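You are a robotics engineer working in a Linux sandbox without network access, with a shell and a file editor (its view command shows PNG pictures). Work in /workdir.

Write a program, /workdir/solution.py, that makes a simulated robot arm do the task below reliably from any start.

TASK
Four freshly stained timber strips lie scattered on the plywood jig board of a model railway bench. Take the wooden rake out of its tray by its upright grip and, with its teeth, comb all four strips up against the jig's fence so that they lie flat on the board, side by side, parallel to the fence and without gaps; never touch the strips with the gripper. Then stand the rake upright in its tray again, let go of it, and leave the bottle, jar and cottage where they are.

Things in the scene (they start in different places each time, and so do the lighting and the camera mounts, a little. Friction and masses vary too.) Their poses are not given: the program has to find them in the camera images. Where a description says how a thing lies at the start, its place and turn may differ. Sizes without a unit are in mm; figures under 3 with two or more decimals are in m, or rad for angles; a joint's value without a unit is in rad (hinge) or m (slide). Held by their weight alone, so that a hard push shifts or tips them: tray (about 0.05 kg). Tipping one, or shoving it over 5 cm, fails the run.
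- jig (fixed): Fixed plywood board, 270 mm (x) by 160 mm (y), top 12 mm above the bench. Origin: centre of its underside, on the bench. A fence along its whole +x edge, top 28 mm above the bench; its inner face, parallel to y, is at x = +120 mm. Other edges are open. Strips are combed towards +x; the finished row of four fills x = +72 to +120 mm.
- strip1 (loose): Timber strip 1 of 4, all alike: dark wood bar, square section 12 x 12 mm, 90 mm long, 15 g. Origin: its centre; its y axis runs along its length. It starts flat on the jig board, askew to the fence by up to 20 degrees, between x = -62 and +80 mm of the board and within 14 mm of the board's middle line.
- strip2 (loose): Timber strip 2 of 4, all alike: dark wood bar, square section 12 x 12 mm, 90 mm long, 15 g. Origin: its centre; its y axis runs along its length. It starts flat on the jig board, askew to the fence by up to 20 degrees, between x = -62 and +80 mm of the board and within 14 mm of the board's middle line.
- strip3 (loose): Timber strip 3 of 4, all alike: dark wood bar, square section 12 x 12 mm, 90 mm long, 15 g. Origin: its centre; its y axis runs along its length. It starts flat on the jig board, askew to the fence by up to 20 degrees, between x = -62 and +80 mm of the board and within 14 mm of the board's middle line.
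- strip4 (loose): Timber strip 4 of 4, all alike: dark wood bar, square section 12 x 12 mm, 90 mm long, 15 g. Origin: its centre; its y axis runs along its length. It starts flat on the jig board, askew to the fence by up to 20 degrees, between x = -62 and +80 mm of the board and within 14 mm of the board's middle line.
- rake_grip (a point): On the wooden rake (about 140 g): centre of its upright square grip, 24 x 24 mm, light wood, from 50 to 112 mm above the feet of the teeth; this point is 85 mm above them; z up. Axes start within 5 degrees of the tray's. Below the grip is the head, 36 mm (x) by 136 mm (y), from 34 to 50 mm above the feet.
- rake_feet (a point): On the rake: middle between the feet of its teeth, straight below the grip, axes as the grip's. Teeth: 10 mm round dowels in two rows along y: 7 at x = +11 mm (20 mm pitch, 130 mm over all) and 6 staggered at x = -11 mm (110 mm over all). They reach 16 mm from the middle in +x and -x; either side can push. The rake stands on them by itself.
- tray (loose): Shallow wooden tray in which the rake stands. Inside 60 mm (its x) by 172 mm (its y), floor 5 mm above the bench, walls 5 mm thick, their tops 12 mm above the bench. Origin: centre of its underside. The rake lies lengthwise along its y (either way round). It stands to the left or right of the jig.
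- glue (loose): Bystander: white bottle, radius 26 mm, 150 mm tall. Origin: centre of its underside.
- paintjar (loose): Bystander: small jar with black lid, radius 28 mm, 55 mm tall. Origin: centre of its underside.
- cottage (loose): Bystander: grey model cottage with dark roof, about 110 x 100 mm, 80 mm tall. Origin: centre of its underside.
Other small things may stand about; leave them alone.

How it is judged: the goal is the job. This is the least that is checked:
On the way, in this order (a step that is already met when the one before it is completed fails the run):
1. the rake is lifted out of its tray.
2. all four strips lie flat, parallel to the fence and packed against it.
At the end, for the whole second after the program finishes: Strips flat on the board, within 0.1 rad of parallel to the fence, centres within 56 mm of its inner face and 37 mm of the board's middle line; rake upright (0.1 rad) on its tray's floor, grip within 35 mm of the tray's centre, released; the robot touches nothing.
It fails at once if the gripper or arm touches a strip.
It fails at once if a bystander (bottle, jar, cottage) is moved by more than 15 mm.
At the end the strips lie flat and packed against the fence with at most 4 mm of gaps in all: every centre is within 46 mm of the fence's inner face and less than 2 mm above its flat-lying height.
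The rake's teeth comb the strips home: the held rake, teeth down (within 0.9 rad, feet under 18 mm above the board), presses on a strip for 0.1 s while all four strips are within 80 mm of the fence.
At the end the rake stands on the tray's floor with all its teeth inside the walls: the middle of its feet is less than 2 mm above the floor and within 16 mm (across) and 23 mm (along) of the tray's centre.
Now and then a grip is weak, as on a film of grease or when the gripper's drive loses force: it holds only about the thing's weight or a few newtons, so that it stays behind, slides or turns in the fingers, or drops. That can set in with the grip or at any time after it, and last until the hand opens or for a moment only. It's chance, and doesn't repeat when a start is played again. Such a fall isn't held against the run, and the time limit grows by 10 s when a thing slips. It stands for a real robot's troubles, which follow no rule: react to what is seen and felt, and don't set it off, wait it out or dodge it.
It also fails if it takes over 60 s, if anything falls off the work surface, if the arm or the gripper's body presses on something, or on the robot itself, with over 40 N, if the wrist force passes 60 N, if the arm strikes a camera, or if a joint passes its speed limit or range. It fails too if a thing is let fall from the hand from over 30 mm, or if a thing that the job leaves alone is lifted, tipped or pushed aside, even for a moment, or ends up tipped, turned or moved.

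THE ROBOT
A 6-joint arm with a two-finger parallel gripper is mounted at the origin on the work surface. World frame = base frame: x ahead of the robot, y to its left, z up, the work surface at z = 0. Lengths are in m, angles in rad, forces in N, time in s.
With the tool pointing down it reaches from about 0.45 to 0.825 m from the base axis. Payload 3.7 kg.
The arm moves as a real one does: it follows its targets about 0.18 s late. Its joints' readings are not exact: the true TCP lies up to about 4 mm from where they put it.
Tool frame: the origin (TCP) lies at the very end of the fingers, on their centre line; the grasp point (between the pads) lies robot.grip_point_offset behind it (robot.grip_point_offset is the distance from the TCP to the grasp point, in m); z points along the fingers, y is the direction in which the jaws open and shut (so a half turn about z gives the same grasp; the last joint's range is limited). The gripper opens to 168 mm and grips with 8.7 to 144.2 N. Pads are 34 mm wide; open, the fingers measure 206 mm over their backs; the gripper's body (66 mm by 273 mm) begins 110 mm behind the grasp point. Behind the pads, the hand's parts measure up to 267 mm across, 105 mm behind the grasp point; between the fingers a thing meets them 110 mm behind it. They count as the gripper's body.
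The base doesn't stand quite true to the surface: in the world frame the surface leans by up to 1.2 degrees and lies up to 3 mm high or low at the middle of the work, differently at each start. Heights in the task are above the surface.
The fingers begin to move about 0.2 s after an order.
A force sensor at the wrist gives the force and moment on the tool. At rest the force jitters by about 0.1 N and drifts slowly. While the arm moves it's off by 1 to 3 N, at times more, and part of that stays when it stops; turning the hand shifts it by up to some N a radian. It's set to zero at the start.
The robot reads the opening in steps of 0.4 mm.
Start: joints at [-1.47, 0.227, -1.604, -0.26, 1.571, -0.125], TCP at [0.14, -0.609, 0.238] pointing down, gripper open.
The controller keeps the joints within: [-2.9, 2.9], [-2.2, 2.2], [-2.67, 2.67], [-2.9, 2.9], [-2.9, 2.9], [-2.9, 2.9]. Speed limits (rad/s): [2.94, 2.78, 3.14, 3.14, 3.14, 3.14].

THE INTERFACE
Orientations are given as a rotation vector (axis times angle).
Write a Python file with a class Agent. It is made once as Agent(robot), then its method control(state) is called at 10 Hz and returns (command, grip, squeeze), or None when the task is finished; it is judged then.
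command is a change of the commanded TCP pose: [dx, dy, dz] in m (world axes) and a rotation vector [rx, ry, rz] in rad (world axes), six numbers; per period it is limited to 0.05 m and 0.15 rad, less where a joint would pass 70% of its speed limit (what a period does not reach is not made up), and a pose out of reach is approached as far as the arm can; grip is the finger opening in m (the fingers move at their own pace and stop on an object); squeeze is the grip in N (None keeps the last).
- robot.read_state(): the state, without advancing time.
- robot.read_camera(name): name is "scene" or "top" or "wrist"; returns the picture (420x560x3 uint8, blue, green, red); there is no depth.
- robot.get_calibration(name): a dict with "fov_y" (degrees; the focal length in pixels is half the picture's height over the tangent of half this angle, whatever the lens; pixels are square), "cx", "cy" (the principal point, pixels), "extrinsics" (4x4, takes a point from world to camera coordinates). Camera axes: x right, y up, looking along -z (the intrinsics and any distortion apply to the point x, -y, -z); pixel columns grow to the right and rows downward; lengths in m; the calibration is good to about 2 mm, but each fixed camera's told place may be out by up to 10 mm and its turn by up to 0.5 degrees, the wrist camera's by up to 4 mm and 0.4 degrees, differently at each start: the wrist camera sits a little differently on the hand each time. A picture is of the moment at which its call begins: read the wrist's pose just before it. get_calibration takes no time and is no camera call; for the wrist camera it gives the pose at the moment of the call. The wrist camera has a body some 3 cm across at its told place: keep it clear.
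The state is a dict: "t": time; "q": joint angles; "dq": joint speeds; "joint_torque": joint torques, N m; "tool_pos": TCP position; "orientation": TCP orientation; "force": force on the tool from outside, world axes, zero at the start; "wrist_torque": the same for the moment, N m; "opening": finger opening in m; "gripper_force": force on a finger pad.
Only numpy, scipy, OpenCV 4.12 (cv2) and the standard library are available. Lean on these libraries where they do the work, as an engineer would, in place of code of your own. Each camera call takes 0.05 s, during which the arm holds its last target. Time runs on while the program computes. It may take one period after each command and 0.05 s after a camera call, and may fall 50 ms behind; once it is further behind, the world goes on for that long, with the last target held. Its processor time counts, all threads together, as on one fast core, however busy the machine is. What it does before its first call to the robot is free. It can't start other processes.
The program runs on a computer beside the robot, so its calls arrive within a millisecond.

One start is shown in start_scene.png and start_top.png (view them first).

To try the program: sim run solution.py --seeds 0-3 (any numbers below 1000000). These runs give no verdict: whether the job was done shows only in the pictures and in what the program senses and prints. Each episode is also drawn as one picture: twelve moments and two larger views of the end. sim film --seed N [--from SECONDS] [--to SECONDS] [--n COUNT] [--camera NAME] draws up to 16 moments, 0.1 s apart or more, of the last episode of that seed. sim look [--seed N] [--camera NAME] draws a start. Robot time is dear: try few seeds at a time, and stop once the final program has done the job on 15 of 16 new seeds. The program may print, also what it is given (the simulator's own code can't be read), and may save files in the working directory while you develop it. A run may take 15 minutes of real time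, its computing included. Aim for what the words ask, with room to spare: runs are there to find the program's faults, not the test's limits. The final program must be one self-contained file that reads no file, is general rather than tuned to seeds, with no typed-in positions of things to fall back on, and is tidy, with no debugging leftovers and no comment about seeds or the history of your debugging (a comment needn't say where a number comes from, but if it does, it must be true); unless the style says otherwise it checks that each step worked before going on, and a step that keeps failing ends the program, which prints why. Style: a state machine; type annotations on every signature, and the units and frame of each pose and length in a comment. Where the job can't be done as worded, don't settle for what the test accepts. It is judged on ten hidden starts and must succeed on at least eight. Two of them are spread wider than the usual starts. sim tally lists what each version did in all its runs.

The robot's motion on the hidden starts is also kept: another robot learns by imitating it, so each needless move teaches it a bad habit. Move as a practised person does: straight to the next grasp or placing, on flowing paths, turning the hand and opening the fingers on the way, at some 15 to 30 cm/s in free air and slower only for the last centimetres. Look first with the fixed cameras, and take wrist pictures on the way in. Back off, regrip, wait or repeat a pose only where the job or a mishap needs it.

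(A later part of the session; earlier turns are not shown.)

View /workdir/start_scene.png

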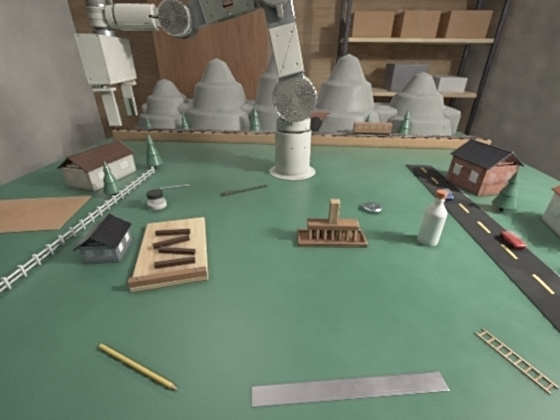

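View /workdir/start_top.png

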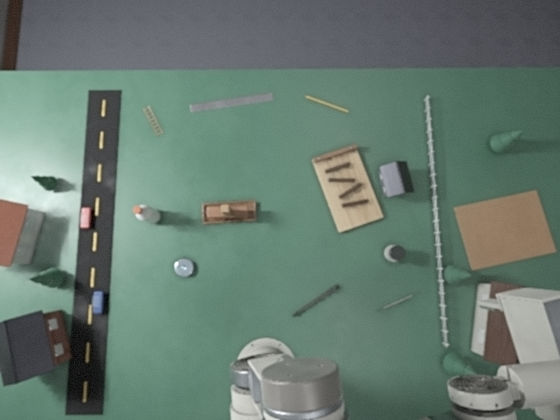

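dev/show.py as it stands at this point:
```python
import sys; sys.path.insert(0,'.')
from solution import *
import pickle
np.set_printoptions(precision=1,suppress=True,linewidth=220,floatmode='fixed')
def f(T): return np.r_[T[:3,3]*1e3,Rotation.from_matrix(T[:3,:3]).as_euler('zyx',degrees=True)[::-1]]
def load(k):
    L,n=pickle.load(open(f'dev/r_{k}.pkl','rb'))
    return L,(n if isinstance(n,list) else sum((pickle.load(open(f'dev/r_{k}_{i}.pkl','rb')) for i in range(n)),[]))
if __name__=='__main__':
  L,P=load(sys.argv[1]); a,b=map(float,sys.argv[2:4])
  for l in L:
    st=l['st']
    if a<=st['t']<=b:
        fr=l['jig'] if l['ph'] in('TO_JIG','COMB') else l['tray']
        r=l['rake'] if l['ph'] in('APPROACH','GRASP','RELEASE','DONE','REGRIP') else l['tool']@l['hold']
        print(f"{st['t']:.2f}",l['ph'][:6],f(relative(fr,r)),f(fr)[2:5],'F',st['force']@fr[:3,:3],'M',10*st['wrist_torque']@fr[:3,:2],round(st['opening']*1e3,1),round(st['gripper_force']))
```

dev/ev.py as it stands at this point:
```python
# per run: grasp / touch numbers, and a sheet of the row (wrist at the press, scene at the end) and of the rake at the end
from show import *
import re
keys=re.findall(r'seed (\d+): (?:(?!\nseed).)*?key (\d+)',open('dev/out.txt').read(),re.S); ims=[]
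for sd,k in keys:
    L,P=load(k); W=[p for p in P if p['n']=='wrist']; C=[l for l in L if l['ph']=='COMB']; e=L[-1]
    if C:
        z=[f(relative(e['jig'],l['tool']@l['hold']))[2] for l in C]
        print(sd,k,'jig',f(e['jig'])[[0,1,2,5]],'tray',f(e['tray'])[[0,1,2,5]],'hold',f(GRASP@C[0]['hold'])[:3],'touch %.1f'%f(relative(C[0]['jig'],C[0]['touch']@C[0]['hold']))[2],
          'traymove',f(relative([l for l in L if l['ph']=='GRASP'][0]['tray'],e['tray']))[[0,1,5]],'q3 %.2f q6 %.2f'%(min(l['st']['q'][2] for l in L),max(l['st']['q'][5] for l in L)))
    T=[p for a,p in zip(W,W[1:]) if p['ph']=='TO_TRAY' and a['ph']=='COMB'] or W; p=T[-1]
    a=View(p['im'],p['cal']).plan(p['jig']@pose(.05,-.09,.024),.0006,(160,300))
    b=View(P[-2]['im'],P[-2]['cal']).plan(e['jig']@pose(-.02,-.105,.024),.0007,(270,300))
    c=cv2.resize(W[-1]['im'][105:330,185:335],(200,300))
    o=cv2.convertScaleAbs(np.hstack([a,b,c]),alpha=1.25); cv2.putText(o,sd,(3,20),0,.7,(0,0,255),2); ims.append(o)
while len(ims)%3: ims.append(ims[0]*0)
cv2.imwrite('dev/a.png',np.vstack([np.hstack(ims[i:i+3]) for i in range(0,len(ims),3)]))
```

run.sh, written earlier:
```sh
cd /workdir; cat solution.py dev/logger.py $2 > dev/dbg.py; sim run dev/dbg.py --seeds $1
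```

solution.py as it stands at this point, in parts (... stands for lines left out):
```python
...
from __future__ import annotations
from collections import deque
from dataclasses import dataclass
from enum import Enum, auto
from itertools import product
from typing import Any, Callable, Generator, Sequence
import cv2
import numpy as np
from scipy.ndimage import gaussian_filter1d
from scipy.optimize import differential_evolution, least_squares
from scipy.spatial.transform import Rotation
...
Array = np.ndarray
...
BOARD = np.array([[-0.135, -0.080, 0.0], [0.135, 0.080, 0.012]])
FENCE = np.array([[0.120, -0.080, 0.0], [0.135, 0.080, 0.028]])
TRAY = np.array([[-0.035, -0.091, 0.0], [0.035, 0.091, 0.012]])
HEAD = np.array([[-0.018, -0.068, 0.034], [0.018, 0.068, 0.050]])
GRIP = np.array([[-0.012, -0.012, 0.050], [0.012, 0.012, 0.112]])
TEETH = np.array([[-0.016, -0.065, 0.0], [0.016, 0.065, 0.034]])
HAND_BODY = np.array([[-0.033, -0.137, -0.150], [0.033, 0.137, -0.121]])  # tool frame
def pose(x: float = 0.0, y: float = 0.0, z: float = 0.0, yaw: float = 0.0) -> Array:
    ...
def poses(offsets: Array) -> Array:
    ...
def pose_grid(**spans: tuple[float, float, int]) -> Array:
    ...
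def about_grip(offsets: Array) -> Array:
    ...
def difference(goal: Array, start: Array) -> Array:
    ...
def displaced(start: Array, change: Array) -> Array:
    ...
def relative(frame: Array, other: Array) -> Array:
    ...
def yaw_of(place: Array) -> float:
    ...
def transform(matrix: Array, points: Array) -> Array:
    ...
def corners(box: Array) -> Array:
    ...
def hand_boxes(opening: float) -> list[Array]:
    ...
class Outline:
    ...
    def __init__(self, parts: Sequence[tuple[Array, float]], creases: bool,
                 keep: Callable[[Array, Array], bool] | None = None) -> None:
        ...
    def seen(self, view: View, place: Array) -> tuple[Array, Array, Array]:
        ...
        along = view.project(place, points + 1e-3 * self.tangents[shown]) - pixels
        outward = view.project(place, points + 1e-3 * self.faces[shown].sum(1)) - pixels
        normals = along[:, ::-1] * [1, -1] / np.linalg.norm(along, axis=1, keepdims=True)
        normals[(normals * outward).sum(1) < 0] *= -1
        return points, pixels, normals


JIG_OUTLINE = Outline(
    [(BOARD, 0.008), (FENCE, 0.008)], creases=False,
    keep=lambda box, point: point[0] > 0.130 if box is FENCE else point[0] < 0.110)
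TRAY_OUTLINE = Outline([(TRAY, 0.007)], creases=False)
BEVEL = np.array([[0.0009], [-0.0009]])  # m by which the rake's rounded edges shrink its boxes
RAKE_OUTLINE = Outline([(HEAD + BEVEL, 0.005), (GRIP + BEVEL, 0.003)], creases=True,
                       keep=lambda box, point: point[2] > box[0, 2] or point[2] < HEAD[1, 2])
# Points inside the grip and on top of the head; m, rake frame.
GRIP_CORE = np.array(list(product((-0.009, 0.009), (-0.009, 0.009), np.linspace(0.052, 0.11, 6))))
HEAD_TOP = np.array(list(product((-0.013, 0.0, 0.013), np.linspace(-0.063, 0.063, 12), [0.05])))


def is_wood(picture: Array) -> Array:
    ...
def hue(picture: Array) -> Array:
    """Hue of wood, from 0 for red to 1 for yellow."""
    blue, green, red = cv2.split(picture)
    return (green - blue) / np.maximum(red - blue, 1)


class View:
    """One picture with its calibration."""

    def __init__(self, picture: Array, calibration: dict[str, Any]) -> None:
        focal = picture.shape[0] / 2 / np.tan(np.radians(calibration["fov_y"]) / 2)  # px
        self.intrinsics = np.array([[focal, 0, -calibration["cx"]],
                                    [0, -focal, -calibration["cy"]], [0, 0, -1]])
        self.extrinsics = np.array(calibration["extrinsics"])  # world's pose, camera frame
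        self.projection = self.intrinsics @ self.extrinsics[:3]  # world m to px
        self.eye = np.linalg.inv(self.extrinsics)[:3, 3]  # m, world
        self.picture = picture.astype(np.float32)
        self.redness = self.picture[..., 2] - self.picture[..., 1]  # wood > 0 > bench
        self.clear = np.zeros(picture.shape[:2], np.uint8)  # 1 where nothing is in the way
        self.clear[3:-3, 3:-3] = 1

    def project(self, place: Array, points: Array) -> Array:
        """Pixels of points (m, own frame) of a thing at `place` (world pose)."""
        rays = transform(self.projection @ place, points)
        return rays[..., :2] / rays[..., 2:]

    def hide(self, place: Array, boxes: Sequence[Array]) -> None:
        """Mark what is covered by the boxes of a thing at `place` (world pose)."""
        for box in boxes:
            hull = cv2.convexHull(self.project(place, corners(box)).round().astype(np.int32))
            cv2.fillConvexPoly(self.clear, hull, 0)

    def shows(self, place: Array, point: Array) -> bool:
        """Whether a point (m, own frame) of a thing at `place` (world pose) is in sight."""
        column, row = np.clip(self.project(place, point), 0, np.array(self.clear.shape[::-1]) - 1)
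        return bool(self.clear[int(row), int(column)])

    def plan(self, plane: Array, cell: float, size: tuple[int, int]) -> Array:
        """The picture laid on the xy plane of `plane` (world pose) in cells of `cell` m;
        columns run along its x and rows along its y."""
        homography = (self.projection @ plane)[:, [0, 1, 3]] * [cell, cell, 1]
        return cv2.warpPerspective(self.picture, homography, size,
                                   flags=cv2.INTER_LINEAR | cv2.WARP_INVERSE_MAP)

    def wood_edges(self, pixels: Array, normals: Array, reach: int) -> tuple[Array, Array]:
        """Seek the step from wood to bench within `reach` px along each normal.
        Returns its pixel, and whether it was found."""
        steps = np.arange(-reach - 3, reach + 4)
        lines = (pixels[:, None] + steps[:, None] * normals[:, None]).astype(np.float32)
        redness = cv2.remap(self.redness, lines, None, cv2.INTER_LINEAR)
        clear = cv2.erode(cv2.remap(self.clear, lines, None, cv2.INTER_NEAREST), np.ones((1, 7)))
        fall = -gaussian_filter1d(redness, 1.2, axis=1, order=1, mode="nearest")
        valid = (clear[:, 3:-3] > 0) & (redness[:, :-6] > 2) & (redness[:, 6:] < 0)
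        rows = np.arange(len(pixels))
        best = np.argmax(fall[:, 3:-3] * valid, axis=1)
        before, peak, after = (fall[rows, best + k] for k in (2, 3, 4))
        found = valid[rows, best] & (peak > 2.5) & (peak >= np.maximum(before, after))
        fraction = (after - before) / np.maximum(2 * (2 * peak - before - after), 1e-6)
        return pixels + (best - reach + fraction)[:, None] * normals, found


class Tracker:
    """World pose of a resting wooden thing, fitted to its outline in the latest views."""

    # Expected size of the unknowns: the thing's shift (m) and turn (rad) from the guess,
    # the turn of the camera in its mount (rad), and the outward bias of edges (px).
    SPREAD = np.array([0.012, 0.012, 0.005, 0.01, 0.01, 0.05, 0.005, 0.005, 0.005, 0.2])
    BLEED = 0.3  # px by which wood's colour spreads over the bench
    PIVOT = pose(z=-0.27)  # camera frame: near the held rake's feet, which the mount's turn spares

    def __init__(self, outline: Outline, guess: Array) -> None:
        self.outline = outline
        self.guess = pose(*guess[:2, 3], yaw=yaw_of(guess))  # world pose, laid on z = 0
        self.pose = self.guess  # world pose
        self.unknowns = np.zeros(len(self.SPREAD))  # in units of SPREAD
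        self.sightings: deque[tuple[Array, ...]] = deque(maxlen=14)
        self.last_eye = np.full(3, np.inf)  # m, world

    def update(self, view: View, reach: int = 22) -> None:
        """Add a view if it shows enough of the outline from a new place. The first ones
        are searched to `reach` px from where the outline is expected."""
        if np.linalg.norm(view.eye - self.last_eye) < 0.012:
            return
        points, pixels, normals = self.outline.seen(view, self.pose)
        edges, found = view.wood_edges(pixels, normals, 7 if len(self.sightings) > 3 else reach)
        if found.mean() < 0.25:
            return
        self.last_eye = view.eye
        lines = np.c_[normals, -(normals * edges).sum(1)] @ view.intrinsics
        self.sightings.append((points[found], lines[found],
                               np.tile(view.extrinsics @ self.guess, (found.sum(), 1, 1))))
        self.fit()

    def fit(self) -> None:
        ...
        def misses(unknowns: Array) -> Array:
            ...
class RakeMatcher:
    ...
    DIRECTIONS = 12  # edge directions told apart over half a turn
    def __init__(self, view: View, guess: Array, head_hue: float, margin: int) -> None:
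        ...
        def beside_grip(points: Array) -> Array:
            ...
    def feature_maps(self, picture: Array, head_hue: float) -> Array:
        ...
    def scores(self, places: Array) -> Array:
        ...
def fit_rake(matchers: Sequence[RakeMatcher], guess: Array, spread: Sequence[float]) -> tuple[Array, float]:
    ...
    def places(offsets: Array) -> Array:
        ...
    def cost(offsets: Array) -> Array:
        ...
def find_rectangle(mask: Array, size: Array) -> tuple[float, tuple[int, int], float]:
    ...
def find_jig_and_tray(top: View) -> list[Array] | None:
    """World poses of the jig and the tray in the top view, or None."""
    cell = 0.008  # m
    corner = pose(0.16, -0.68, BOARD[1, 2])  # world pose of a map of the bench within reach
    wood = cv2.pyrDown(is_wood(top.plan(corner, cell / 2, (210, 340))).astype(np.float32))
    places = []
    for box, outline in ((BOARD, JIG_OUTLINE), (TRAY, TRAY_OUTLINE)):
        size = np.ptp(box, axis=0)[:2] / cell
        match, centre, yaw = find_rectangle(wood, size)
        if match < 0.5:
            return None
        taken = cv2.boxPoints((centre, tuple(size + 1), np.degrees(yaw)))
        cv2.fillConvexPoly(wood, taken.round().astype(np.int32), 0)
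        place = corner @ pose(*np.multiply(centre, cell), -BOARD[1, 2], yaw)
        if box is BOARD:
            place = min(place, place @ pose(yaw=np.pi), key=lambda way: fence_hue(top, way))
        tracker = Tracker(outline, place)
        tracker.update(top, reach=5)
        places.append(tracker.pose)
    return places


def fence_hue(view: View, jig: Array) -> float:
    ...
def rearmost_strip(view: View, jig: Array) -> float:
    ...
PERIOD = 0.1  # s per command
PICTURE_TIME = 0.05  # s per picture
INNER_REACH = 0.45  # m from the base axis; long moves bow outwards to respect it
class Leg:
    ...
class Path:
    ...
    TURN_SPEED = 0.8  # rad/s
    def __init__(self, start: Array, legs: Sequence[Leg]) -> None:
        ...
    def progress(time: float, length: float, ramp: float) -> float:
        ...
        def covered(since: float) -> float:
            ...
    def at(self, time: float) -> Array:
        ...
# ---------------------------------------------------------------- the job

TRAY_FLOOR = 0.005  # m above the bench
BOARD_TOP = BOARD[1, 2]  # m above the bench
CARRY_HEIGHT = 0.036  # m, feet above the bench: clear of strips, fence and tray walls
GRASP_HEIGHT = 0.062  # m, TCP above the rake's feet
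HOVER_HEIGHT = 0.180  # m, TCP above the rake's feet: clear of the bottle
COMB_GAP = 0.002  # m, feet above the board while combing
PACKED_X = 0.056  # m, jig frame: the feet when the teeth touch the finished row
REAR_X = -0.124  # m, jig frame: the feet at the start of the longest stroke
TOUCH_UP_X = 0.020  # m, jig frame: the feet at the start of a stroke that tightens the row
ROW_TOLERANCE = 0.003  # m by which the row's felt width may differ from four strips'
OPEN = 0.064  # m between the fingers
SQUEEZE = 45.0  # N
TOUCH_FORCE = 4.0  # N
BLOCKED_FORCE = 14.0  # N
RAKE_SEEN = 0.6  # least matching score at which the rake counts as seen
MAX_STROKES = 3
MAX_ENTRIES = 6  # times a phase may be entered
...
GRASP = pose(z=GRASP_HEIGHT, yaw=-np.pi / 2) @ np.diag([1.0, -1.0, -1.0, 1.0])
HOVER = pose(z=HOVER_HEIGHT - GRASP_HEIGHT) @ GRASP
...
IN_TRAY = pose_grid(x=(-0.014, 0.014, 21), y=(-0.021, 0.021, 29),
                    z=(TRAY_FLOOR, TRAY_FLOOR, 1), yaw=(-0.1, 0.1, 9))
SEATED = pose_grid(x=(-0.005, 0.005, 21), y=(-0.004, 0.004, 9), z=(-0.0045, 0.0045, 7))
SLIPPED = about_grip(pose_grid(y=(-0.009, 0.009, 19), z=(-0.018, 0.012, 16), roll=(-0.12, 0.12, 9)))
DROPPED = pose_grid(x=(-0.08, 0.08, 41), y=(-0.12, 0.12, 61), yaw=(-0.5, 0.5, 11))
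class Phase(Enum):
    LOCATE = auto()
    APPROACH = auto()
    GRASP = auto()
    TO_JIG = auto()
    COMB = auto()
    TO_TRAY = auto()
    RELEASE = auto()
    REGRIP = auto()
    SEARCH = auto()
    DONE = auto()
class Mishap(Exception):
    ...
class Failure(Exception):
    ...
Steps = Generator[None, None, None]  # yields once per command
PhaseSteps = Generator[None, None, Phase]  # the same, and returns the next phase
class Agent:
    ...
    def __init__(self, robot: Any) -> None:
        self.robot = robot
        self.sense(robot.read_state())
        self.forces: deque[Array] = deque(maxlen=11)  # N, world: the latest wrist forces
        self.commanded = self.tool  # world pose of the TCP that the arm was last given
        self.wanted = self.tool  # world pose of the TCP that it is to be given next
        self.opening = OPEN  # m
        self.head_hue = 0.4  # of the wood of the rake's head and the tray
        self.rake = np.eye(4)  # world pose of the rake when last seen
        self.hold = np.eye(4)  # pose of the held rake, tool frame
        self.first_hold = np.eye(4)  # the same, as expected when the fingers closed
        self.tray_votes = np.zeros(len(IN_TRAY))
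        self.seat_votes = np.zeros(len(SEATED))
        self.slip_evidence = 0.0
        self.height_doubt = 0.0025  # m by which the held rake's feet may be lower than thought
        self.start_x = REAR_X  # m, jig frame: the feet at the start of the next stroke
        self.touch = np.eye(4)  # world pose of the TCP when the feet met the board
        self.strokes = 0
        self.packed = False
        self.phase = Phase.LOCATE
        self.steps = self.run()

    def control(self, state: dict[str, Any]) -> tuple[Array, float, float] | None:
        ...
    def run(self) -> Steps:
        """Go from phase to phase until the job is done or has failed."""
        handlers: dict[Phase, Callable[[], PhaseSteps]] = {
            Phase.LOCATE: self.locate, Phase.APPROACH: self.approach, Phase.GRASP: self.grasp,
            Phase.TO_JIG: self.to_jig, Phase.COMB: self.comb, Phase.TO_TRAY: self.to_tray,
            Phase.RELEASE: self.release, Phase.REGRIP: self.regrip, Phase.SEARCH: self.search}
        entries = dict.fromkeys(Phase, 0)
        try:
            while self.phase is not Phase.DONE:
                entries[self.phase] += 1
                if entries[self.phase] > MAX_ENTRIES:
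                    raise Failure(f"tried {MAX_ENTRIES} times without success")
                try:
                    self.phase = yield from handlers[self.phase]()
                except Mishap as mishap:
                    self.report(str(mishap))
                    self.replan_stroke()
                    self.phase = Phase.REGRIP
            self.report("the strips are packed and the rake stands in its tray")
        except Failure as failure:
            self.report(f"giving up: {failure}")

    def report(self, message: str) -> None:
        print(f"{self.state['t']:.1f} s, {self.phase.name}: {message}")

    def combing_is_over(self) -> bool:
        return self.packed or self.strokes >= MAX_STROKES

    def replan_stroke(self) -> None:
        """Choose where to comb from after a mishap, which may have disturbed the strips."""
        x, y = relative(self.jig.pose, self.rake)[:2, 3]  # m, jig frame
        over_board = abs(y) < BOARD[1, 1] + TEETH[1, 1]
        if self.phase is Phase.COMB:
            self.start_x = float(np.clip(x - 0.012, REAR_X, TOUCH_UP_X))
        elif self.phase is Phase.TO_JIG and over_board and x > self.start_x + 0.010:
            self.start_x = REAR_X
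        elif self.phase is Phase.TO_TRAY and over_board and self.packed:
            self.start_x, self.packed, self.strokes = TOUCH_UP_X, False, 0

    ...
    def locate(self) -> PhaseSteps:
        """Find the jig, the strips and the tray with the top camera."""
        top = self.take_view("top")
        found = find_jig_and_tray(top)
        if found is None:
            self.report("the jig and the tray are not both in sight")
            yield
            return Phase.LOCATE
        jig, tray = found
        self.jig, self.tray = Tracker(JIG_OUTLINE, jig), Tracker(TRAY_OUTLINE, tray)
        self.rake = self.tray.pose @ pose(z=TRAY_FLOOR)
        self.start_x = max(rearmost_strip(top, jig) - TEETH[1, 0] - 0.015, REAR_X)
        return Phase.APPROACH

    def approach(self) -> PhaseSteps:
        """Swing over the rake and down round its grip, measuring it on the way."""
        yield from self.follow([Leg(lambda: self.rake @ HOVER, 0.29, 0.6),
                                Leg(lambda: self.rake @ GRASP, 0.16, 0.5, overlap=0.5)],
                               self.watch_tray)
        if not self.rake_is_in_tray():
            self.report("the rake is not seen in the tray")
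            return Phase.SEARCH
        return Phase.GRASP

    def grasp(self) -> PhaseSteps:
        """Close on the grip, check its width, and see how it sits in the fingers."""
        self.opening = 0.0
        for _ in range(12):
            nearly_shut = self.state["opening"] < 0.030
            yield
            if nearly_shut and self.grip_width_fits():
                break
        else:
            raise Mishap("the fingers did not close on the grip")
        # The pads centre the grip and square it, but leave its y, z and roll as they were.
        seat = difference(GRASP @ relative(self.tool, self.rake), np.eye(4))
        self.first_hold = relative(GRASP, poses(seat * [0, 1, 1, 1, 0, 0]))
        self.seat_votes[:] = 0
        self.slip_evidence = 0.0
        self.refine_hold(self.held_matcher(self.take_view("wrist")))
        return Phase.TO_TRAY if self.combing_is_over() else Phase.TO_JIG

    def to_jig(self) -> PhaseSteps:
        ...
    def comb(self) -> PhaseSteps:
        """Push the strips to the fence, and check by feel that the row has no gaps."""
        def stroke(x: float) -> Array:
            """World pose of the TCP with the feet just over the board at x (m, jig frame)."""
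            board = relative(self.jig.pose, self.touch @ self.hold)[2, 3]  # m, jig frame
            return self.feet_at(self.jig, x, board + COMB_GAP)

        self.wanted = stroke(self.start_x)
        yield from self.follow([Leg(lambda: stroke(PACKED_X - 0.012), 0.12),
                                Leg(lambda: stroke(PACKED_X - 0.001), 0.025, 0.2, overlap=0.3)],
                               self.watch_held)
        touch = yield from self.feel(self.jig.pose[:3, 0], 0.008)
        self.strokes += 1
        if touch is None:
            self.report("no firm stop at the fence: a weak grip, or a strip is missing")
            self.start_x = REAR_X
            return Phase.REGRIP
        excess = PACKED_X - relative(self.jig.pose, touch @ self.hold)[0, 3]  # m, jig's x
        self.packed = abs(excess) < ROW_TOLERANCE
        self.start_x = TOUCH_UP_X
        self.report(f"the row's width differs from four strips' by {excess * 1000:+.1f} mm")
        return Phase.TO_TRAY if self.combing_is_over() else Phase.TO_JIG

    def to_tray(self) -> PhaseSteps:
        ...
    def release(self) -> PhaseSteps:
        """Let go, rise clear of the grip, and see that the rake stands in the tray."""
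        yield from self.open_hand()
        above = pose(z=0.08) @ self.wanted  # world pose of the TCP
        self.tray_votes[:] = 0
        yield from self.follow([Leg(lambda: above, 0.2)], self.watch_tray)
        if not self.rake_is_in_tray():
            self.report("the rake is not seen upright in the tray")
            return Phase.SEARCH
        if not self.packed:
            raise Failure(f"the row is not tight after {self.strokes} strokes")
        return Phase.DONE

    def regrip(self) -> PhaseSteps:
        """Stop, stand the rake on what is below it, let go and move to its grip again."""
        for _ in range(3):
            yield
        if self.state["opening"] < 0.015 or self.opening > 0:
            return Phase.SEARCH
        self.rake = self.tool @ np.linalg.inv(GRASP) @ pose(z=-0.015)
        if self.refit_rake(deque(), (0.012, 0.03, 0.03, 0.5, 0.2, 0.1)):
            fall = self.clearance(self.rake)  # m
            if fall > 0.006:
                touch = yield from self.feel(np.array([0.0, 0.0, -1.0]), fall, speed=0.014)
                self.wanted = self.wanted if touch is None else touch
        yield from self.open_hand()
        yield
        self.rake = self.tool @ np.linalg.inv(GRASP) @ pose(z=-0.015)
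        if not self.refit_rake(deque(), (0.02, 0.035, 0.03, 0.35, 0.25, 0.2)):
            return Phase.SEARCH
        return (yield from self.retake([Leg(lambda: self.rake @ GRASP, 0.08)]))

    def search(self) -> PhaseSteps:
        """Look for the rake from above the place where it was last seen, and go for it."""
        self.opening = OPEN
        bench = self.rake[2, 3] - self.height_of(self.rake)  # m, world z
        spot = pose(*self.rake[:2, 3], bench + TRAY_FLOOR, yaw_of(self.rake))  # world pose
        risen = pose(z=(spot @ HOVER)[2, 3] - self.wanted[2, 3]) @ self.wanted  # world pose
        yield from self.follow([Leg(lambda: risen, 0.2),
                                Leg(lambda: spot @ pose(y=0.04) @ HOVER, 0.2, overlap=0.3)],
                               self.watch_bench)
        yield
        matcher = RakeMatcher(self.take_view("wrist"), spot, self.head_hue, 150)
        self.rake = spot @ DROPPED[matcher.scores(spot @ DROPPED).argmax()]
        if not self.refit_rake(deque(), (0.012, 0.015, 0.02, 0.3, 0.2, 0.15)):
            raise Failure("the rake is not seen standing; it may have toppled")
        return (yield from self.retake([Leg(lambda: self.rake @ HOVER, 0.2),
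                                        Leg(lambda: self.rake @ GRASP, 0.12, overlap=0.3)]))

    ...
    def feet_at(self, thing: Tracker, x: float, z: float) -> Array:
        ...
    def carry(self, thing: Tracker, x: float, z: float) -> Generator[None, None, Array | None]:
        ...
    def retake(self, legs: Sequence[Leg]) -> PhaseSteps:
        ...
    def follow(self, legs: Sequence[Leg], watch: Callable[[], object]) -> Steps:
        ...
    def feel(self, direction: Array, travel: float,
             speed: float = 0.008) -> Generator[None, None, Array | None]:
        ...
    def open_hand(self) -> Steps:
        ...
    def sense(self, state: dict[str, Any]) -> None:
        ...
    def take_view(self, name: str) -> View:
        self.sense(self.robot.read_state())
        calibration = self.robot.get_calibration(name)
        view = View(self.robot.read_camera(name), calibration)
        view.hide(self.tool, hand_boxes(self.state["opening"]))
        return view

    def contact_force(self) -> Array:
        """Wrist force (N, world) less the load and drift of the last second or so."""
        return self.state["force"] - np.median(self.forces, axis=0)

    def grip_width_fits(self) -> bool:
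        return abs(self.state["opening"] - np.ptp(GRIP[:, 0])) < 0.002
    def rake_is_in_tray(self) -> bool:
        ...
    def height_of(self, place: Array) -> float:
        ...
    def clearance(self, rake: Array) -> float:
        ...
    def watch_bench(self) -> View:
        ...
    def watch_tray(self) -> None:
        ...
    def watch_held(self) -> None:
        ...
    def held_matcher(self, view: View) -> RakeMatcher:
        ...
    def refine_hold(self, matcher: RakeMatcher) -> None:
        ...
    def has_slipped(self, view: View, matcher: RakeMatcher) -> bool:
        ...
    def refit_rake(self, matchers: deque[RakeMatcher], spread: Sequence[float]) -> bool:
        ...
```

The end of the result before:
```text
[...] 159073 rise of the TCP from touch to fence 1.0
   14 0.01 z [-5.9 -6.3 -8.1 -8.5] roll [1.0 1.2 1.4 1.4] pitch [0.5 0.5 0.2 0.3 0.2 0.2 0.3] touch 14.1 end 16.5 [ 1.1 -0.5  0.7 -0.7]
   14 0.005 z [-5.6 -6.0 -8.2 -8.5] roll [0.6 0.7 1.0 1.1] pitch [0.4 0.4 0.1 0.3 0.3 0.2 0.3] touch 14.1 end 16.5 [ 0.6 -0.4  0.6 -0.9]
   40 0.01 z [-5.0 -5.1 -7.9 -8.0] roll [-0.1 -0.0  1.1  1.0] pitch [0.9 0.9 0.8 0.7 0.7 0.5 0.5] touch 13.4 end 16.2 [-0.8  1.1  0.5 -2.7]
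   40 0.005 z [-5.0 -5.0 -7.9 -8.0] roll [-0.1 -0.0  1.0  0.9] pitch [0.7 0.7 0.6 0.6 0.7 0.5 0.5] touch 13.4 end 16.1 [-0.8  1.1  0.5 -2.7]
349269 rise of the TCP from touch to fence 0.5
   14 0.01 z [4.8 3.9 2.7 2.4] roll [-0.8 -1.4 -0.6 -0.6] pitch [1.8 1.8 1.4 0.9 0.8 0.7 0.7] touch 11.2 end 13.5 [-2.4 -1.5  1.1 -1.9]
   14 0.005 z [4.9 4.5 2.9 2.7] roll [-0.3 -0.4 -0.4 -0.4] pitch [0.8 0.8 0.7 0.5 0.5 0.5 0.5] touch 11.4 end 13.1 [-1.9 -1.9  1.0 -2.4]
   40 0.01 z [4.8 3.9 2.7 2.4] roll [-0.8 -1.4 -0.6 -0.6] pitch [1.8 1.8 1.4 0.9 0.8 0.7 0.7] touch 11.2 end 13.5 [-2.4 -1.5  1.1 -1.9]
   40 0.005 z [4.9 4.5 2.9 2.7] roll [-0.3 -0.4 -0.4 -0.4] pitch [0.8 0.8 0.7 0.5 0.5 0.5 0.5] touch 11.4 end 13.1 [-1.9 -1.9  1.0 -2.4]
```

```bash
cd /workdir; cat > dev/t8.py <<'E'
from show import *
np.set_printoptions(precision=2)
for k in (220830,15209,151391,78733,159073):
  L,P=load(k); rows=[]; W=[p for p in P if p['n']=='wrist']; J=L[-1]['jig']
  for a,p,b in zip(W,W[1:],W[2:]):
    if p['ph'] in('APPROACH','RELEASE'): continue
    v=View(p['im'],p['cal']); v.hide(p['tool'],hand_boxes(p['st']['opening'])); v.hide(p['tool']@p['hold'],[q*[1.2,1.05,1] for q in(HEAD,TEETH)])
    pts,px,n=JIG_OUTLINE.seen(v,J); e,ok=v.wood_edges(px,n,7)
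    if ok.mean()<.25: continue
    vel=v.extrinsics[:3,:3]@(b['tool']-a['tool'])[:3,3]/(b['st']['t']-a['st']['t'])
    rows.append((pts[ok],(np.c_[n,-(n*e).sum(1)]@v.intrinsics)[ok],np.tile(v.extrinsics@J,(ok.sum(),1,1)),np.tile(vel,(ok.sum(),1)),e[ok,1]/420-.5))
  X,Ln,C,V,R=map(np.concatenate,zip(*rows)); fe=X[:,0]>.12
  def res(x,m):
    x=x*m*1e-3; Y=X.copy(); Y[:,1]*=1+x[10]/.08; Y[fe,0]+=x[11]; Y[fe&(X[:,2]>.02),2]+=x[12]
    r=np.einsum('nij,nj->ni',C,np.c_[Y,np.ones(len(Y))]@poses(x[:6]).T)@(Tracker.PIVOT@poses(np.r_[0,0,0,x[6:9]])@np.linalg.inv(Tracker.PIVOT))[:3].T
    r=r-V*(x[13]+x[14]*R)[:,None]
    return np.r_[(Ln*r).sum(1)/-r[:,2]+x[9]*1e3,x[6:9]/.005]
  for name,on in(('bleed',[9]),('lag',[9,13]),('lag+rs',[9,13,14]),('size',[10,11,12]),('all',[10,11,12,13,14])):
    m=np.r_[np.ones(9),np.zeros(6)]; m[on]=1; s=least_squares(res,np.zeros(15),args=(m,),loss='soft_l1',f_scale=.3); x=s.x*m
    Q=J@poses(x[:6]*1e-3); c=[l for l in L if l['ph']=='COMB']; g=lambda T:f(relative(Q,T@c[-1]['hold']))[2]
    print(k,name.ljust(7),'%.3f'%np.mean(abs(s.fun)),f(Q)[2:5],np.degrees(x[6:9]*1e-3),x[9:],'touch %.1f end %.1f'%(g(c[0]['touch']),g(c[-1]['tool'])))
E
OMP_NUM_THREADS=1 python3 dev/t8.py
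```

```text
220830 bleed   0.306 [ 4.72 -1.11  0.08] [-1.47 -0.44  0.17] [-0.58  0.00  0.00  0.00  0.00  0.00] touch 17.8 end 18.2
220830 lag     0.308 [ 4.69 -1.05  0.16] [-1.44 -0.38  0.17] [-0.59 -0.00  0.00  0.00 -0.55  0.00] touch 17.7 end 18.4
220830 lag+rs  0.308 [ 4.69 -1.04  0.17] [-1.44 -0.37  0.17] [-0.58 -0.00 -0.00 -0.00 -0.51  2.22] touch 17.7 end 18.4
220830 size    0.249 [-183.33   -1.14   -0.17] [-0.53 -0.59  0.16] [   -0.00 11130.88    -3.94    -6.91     0.00     0.00] touch 13.8 end 13.5
220830 all     0.248 [-170.46   -1.14   -0.18] [-0.53 -0.60  0.14] [    0.00 10419.44    -3.81    -6.71    -0.41     2.51] touch 13.9 end 13.6
15209 bleed   0.304 [-2.98  0.39  1.39] [ 0.12 -0.10  0.56] [-0.32  0.00  0.00  0.00  0.00  0.00] touch 16.2 end 18.2
15209 lag     0.304 [-2.99  0.39  1.38] [ 0.12 -0.11  0.56] [-0.32  0.00  0.00  0.00 -0.15  0.00] touch 16.2 end 18.2
15209 lag+rs  0.299 [-3.09  0.27  1.58] [0.13 0.04 0.59] [-0.29  0.00 -0.00 -0.00 -1.06 -3.79] touch 15.8 end 18.5
15209 size    0.262 [-1.04  0.55  0.28] [-0.06 -0.39  0.47] [-0.00 -0.28 -0.83 -3.10  0.00  0.00] touch 16.5 end 15.1
15209 all     0.262 [-1.03  0.55  0.26] [-0.06 -0.40  0.47] [ 0.00 -0.28 -0.85 -3.07  0.05  0.17] touch 16.5 end 15.1
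151391 bleed   0.251 [-3.66  0.79 -1.68] [ 0.05 -0.49  0.33] [-0.37  0.00  0.00  0.00  0.00  0.00] touch 15.1 end 14.9
151391 lag     0.246 [-3.67  0.77 -1.64] [ 0.03 -0.48  0.35] [-0.37 -0.00  0.00  0.00 -0.51  0.00] touch 15.0 end 15.0
151391 lag+rs  0.245 [-3.70  0.77 -1.55] [ 0.04 -0.42  0.36] [-0.37  0.00  0.00 -0.00 -0.78 -1.27] touch 14.8 end 15.1
151391 size    0.211 [-2.61  0.70 -1.97] [ 0.02 -0.54  0.35] [ 0.00 -0.23 -1.10 -1.07  0.00  0.00] touch 14.6 end 13.6
151391 all     0.208 [-2.68  0.70 -1.99] [ 0.03 -0.58  0.36] [-0.00 -0.22 -1.23 -0.71 -0.36  0.55] touch 14.7 end 13.7
78733 bleed   0.244 [-2.97 -1.26  1.09] [-0.91 -0.41  0.35] [-0.05  0.00  0.00  0.00  0.00  0.00] touch 14.6 end 17.2
78733 lag     0.240 [-3.49 -0.96  1.76] [-0.81 -0.05  0.41] [ 0.21 -0.00  0.00  0.00 -1.67  0.00] touch 13.8 end 18.4
78733 lag+rs  0.235 [-3.56 -0.98  1.87] [-0.84 -0.01  0.43] [ 0.23  0.00  0.00  0.00 -1.89 -7.69] touch 13.8 end 18.6
78733 size    0.228 [ 0.37 -1.30 -0.44] [-0.45 -0.41  0.32] [-0.00  9.97  0.32 -6.99  0.00  0.00] touch 13.6 end 12.2
78733 all     0.221 [-1.16 -1.16  0.44] [-0.50 -0.07  0.40] [ -0.00  30.97   0.64  -6.01  -1.66 -10.16] touch 13.1 end 14.1
159073 bleed   0.228 [-8.01  1.58 -0.05] [ 0.42 -0.26  0.14] [-0.12  0.00  0.00  0.00  0.00  0.00] touch 14.1 end 15.7
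159073 lag     0.228 [-8.01  1.58 -0.05] [ 0.42 -0.26  0.13] [-0.12  0.00  0.00  0.00  0.15  0.00] touch 14.2 end 15.7
159073 lag+rs  0.228 [-8.03  1.58  0.00] [ 0.42 -0.22  0.14] [-0.12  0.00  0.00  0.00 -0.04 -0.80] touch 14.1 end 15.8
159073 size    0.218 [-7.11  1.26 -0.49] [ 0.21 -0.31  0.11] [ 0.00 -0.15  0.43 -3.05  0.00  0.00] touch 14.1 end 14.3
159073 all     0.216 [-7.21  1.25 -0.25] [ 0.16 -0.12  0.16] [-0.00 -0.15  0.79 -3.63 -0.76 -2.77] touch 13.8 end 14.7
```

```bash
cd /workdir; python3 - <<'E'
s=open('solution.py').read()
def rep(a,b):
    global s
    assert s.count(a)==1,(s.count(a),a); s=s.replace(a,b)
rep('''BEVEL = np.array([[0.0009], [-0.0009]])  # m by which the rake's rounded edges shrink its boxes
''','')
rep('''JIG_OUTLINE = Outline(
    [(BOARD, 0.008), (FENCE, 0.008)], creases=False,
    keep=lambda box, point: point[0] > 0.130 if box is FENCE else point[0] < 0.110)''','''BEVEL = np.array([[0.0009], [-0.0009]])  # m by which rounded edges shrink a box's outline
JIG_OUTLINE = Outline(
    [(BOARD + BEVEL / 2, 0.008), (FENCE + BEVEL, 0.008)], creases=False,
    keep=lambda box, point: point[0] > 0.130 if box[0, 0] > 0 else point[0] < 0.110)''')
rep("0.005, 0.01, 0.01, 0.05, 0.005, 0.005, 0.005, 0.2]","0.005, 0.006, 0.006, 0.05, 0.004, 0.004, 0.004, 0.15]")
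rep('''    def __init__(self, outline: Outline, guess: Array) -> None:
        self.outline = outline
        self.guess = pose(*guess[:2, 3], yaw=yaw_of(guess))  # world pose, laid on z = 0
        self.pose = self.guess  # world pose''','''    def __init__(self, outline: Outline, guess: Array, reach: int) -> None:
        self.outline = outline
        self.guess = guess  # world pose
        self.pose = guess  # world pose
        self.reach = reach  # px from the expected outline to which the first views are searched''')
rep('''    def update(self, view: View, reach: int = 22) -> None:
        """Add a view if it shows enough of the outline from a new place. The first ones
        are searched to `reach` px from where the outline is expected."""''','''    def update(self, view: View) -> None:
        """Add a view if it shows enough of the outline from a new place."""''')
rep("        edges, found = view.wood_edges(pixels, normals, 7 if len(self.sightings) > 3 else reach)","        reach = 7 if len(self.sightings) > 3 else self.reach  # px\n        edges, found = view.wood_edges(pixels, normals, reach)")
rep('''        tracker = Tracker(outline, place)
        tracker.update(top, reach=5)''','''        tracker = Tracker(outline, place, reach=5)
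        tracker.update(top)''')
rep("        self.jig, self.tray = Tracker(JIG_OUTLINE, jig), Tracker(TRAY_OUTLINE, tray)\n",'''        self.jig = Tracker(JIG_OUTLINE, pose(*jig[:2, 3], yaw=yaw_of(jig)), reach=26)
        self.tray = Tracker(TRAY_OUTLINE, pose(*tray[:2, 3], yaw=yaw_of(tray)), reach=26)
''')
rep("self.replan_stroke()","self.allow_for_mishap()")
rep('''    def replan_stroke(self) -> None:
        """Choose where to comb from after a mishap, which may have disturbed the strips."""
''','''    def allow_for_mishap(self) -> None:
        """A loose rake may have moved the tray or the strips: measure the one afresh, and
        choose from where to comb the others."""
        self.tray_disturbed = True
''')
rep("        self.strokes = 0\n        self.packed = False\n","        self.tray_disturbed = False\n        self.strokes = 0\n        self.packed = False\n")
rep('''        for _ in range(3):
            yield
        if self.state["opening"] < 0.015''','''        for _ in range(3):
            yield
        self.remeasure_tray()
        if self.state["opening"] < 0.015''')
rep('''        yield from self.open_hand()
        yield
''','''        yield from self.open_hand()
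        self.watch_bench()
        yield
''')
rep('''        self.slip_evidence = 0.0
        self.refine_hold(''','''        self.slip_evidence = 0.0
        self.remeasure_tray()
        self.refine_hold(''')
rep('''    def contact_force(self)''','''    def remeasure_tray(self) -> None:
        """Drop the earlier views of the tray if a loose rake may have shifted it."""
        if self.tray_disturbed and np.linalg.norm((self.rake - self.tray.pose)[:2, 3]) < 0.25:
            self.tray = Tracker(TRAY_OUTLINE, self.tray.pose, reach=45)

    def contact_force(self)''')
rep("self.height_doubt = 0.0025","self.height_doubt = 0.0035")
rep("COMB_GAP = 0.002 ","COMB_GAP = 0.0025 ")
rep("ROW_TOLERANCE = 0.003  # m by which the row's felt width may differ from four strips'","ROW_TOLERANCE = (-0.005, 0.0025)  # m by which the row's felt width may differ from four strips'")
rep("self.packed = abs(excess) < ROW_TOLERANCE","self.packed = ROW_TOLERANCE[0] < excess < ROW_TOLERANCE[1]")
rep('''        self.wanted = stroke(self.start_x)
''','''        def watch() -> None:
            """Besides watching, ease the rake up if its feet scrape the board."""
            self.watch_held()
            under_way = relative(self.jig.pose, self.rake)[0, 3] > self.start_x + 0.005
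            if under_way and self.contact_force()[2] > TOUCH_FORCE:
                self.touch = pose(z=0.0007) @ self.touch

        self.wanted = stroke(self.start_x)
''')
rep('''overlap=0.3)],
                               self.watch_held)
        touch''','''overlap=0.3)],
                               watch)
        touch''')
rep('''        above = pose(z=0.08) @ self.wanted  # world pose of the TCP
''','''        rise = max(GRIP[1, 2] + 0.035 - self.height_of(self.wanted), 0.0)  # m
        above = pose(z=rise) @ self.wanted  # world pose of the TCP
''')
rep('''        if not self.rake_is_in_tray():
            self.report("the rake is not seen upright in the tray")''','''        off_centre = abs(relative(self.tray.pose, self.rake)[:2, 3])  # m, tray frame
        if not self.rake_is_in_tray() or np.any(off_centre > [0.011, 0.019]):
            self.report("the rake is not seen upright inside the tray's walls")''')
open('solution.py','w').write(s)
E
cat > dev/inj.py <<'E'

PLAN={220830:('TO_JIG',1.2,9),15209:('COMB',0.9,9),337648:('TO_TRAY',0.6,9),151391:('TO_JIG',1.2,9),78733:('TO_TRAY',1.6,.14),159073:('TO_TRAY',1.8,9),349269:('TO_JIG',1.7,9),174053:('TO_JIG',0.5,9)}
def _inj(s,c):
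    ph,d,dur=PLAN[s.key]; t=s.state['t']
    if s.phase.name==ph and not hasattr(s,'t0'): s.t0=t+d
    if hasattr(s,'t0') and s.t0<=t<s.t0+dur+.01 and not hasattr(s,'over'):
        if c[1]>0: s.over=1
        else:
            if not hasattr(s,'said'): s.said=1; print('inject',t)
            return c[0],0.0247,c[2]
    return c
Agent.inject=_inj
E
sh dev/run.sh 0-5 dev/inj.py; python3 dev/ev.py
```

View /workdir/dev/a.png

```text
seed 0: ran (21.0 s, 0.05 s of it while the program computed)
  peaks (forces smoothed over 0.04 s; joint_speed as a share of its limit): {'wrist_N': 15.85, 'joint_speed': 0.28}
  printed:
    inject 5.7
    6.2 s, TO_JIG: the rake has slipped in the fingers
    14.4 s, COMB: the row's width differs from four strips' by +0.7 mm
    19.6 s, DONE: the strips are packed and the rake stands in its tray
    key 220830
seed 1: ran (26.41 s, 0.06 s of it while the program computed)
  peaks (forces smoothed over 0.04 s; joint_speed as a share of its limit): {'wrist_N': 15.08, 'joint_speed': 0.26}
  printed:
    inject 10.6583
    12.7 s, COMB: the row's width differs from four strips' by -3.9 mm
    13.1 s, TO_TRAY: the rake has slipped in the fingers
    19.9 s, COMB: the row's width differs from four strips' by -1.5 mm
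    25.0 s, DONE: the strips are packed and the rake stands in its tray
    key 15209
seed 2: ran (30.2 s, 0.1 s of it while the program computed)
  peaks (forces smoothed over 0.04 s; joint_speed as a share of its limit): {'wrist_N': 11.15, 'joint_speed': 0.39}
  printed:
    10.5 s, COMB: the row's width differs from four strips' by +0.4 mm
    inject 11.1
    11.6 s, TO_TRAY: the rake has slipped in the fingers
    18.3 s, TO_JIG: the rake's feet did not meet the board firmly
    24.4 s, COMB: the row's width differs from four strips' by +0.9 mm
    28.8 s, DONE: the strips are packed and the rake stands in its tray
    key 337648
seed 3: ran (18.85 s)
  peaks (forces smoothed over 0.04 s; joint_speed as a share of its limit): {'wrist_N': 25.93, 'joint_speed': 0.28}
  printed:
    5.3 s, TO_JIG: the rake has slipped in the fingers
    13.6 s, COMB: the row's width differs from four strips' by +0.4 mm
    17.4 s, DONE: the strips are packed and the rake stands in its tray
    key 151391
seed 4: ran (20.45 s, 0.05 s of it while the program computed)
  peaks (forces smoothed over 0.04 s; joint_speed as a share of its limit): {'wrist_N': 15.91, 'joint_speed': 0.3}
  printed:
    11.2 s, COMB: the row's width differs from four strips' by -1.9 mm
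    inject 12.8
    13.1 s, TO_TRAY: the rake has slipped in the fingers
    19.1 s, DONE: the strips are packed and the rake stands in its tray
    key 78733
seed 5: ran (20.3 s)
  peaks (forces smoothed over 0.04 s; joint_speed as a share of its limit): {'wrist_N': 7.94, 'joint_speed': 0.3}
  printed:
    11.3 s, COMB: the row's width differs from four strips' by -1.0 mm
    inject 13.25
    13.7 s, TO_TRAY: the rake has slipped in the fingers
    18.9 s, DONE: the strips are packed and the rake stands in its tray
    key 159073
seed 0 drawn, picture: /workdir/pics/film_27_0.png
seed 1 drawn, picture: /workdir/pics/film_27_1.png
seed 2 drawn, picture: /workdir/pics/film_27_2.png
seed 3 drawn, picture: /workdir/pics/film_27_3.png
seed 4 drawn, picture: /workdir/pics/film_27_4.png
seed 5 drawn, picture: /workdir/pics/film_27_5.png
6 run
0 220830 jig [455.1 222.1   5.8 -21.9] tray [ 658.6 -190.5   -0.6   10.3] hold [-1.5  0.2 -0.6] touch 12.4 traymove [1.2 0.1 0.1] q3 -2.44 q6 2.39
1 15209 jig [ 614.2 -120.4   -2.0   20.5] tray [553.6 256.5  -3.2  -4.3] hold [ 2.5  0.5 -1.2] touch 9.9 traymove [0.1 0.5 0.1] q3 -2.19 q6 2.01
2 337648 jig [522.0 240.8   1.5 -18.9] tray [ 514.1 -133.1   -4.7  -20.8] hold [-2.0 -2.7 -1.2] touch 8.1 traymove [ 0.4  0.0 -0.1] q3 -2.37 q6 2.30
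3 151391 jig [ 496.8 -169.7   -2.7    3.7] tray [610.9  43.4  -0.2 -16.6] hold [-0.5  2.6 -1.1] touch 14.7 traymove [-1.7  0.1 -0.8] q3 -2.52 q6 1.87
4 78733 jig [463.2 258.5  -1.5 -19.1] tray [ 474.5 -236.4   -2.2  -15.1] hold [ 0.0  0.7 -1.4] touch 9.2 traymove [ 0.6 -0.0 -0.3] q3 -2.42 q6 2.39
5 159073 jig [ 600.8 -203.3   -7.3   -9.7] tray [564.8 183.1  -1.4 -20.9] hold [-1.0  2.1 -1.0] touch 11.1 traymove [-0.1  0.6  0.2] q3 -2.19 q6 2.12
```

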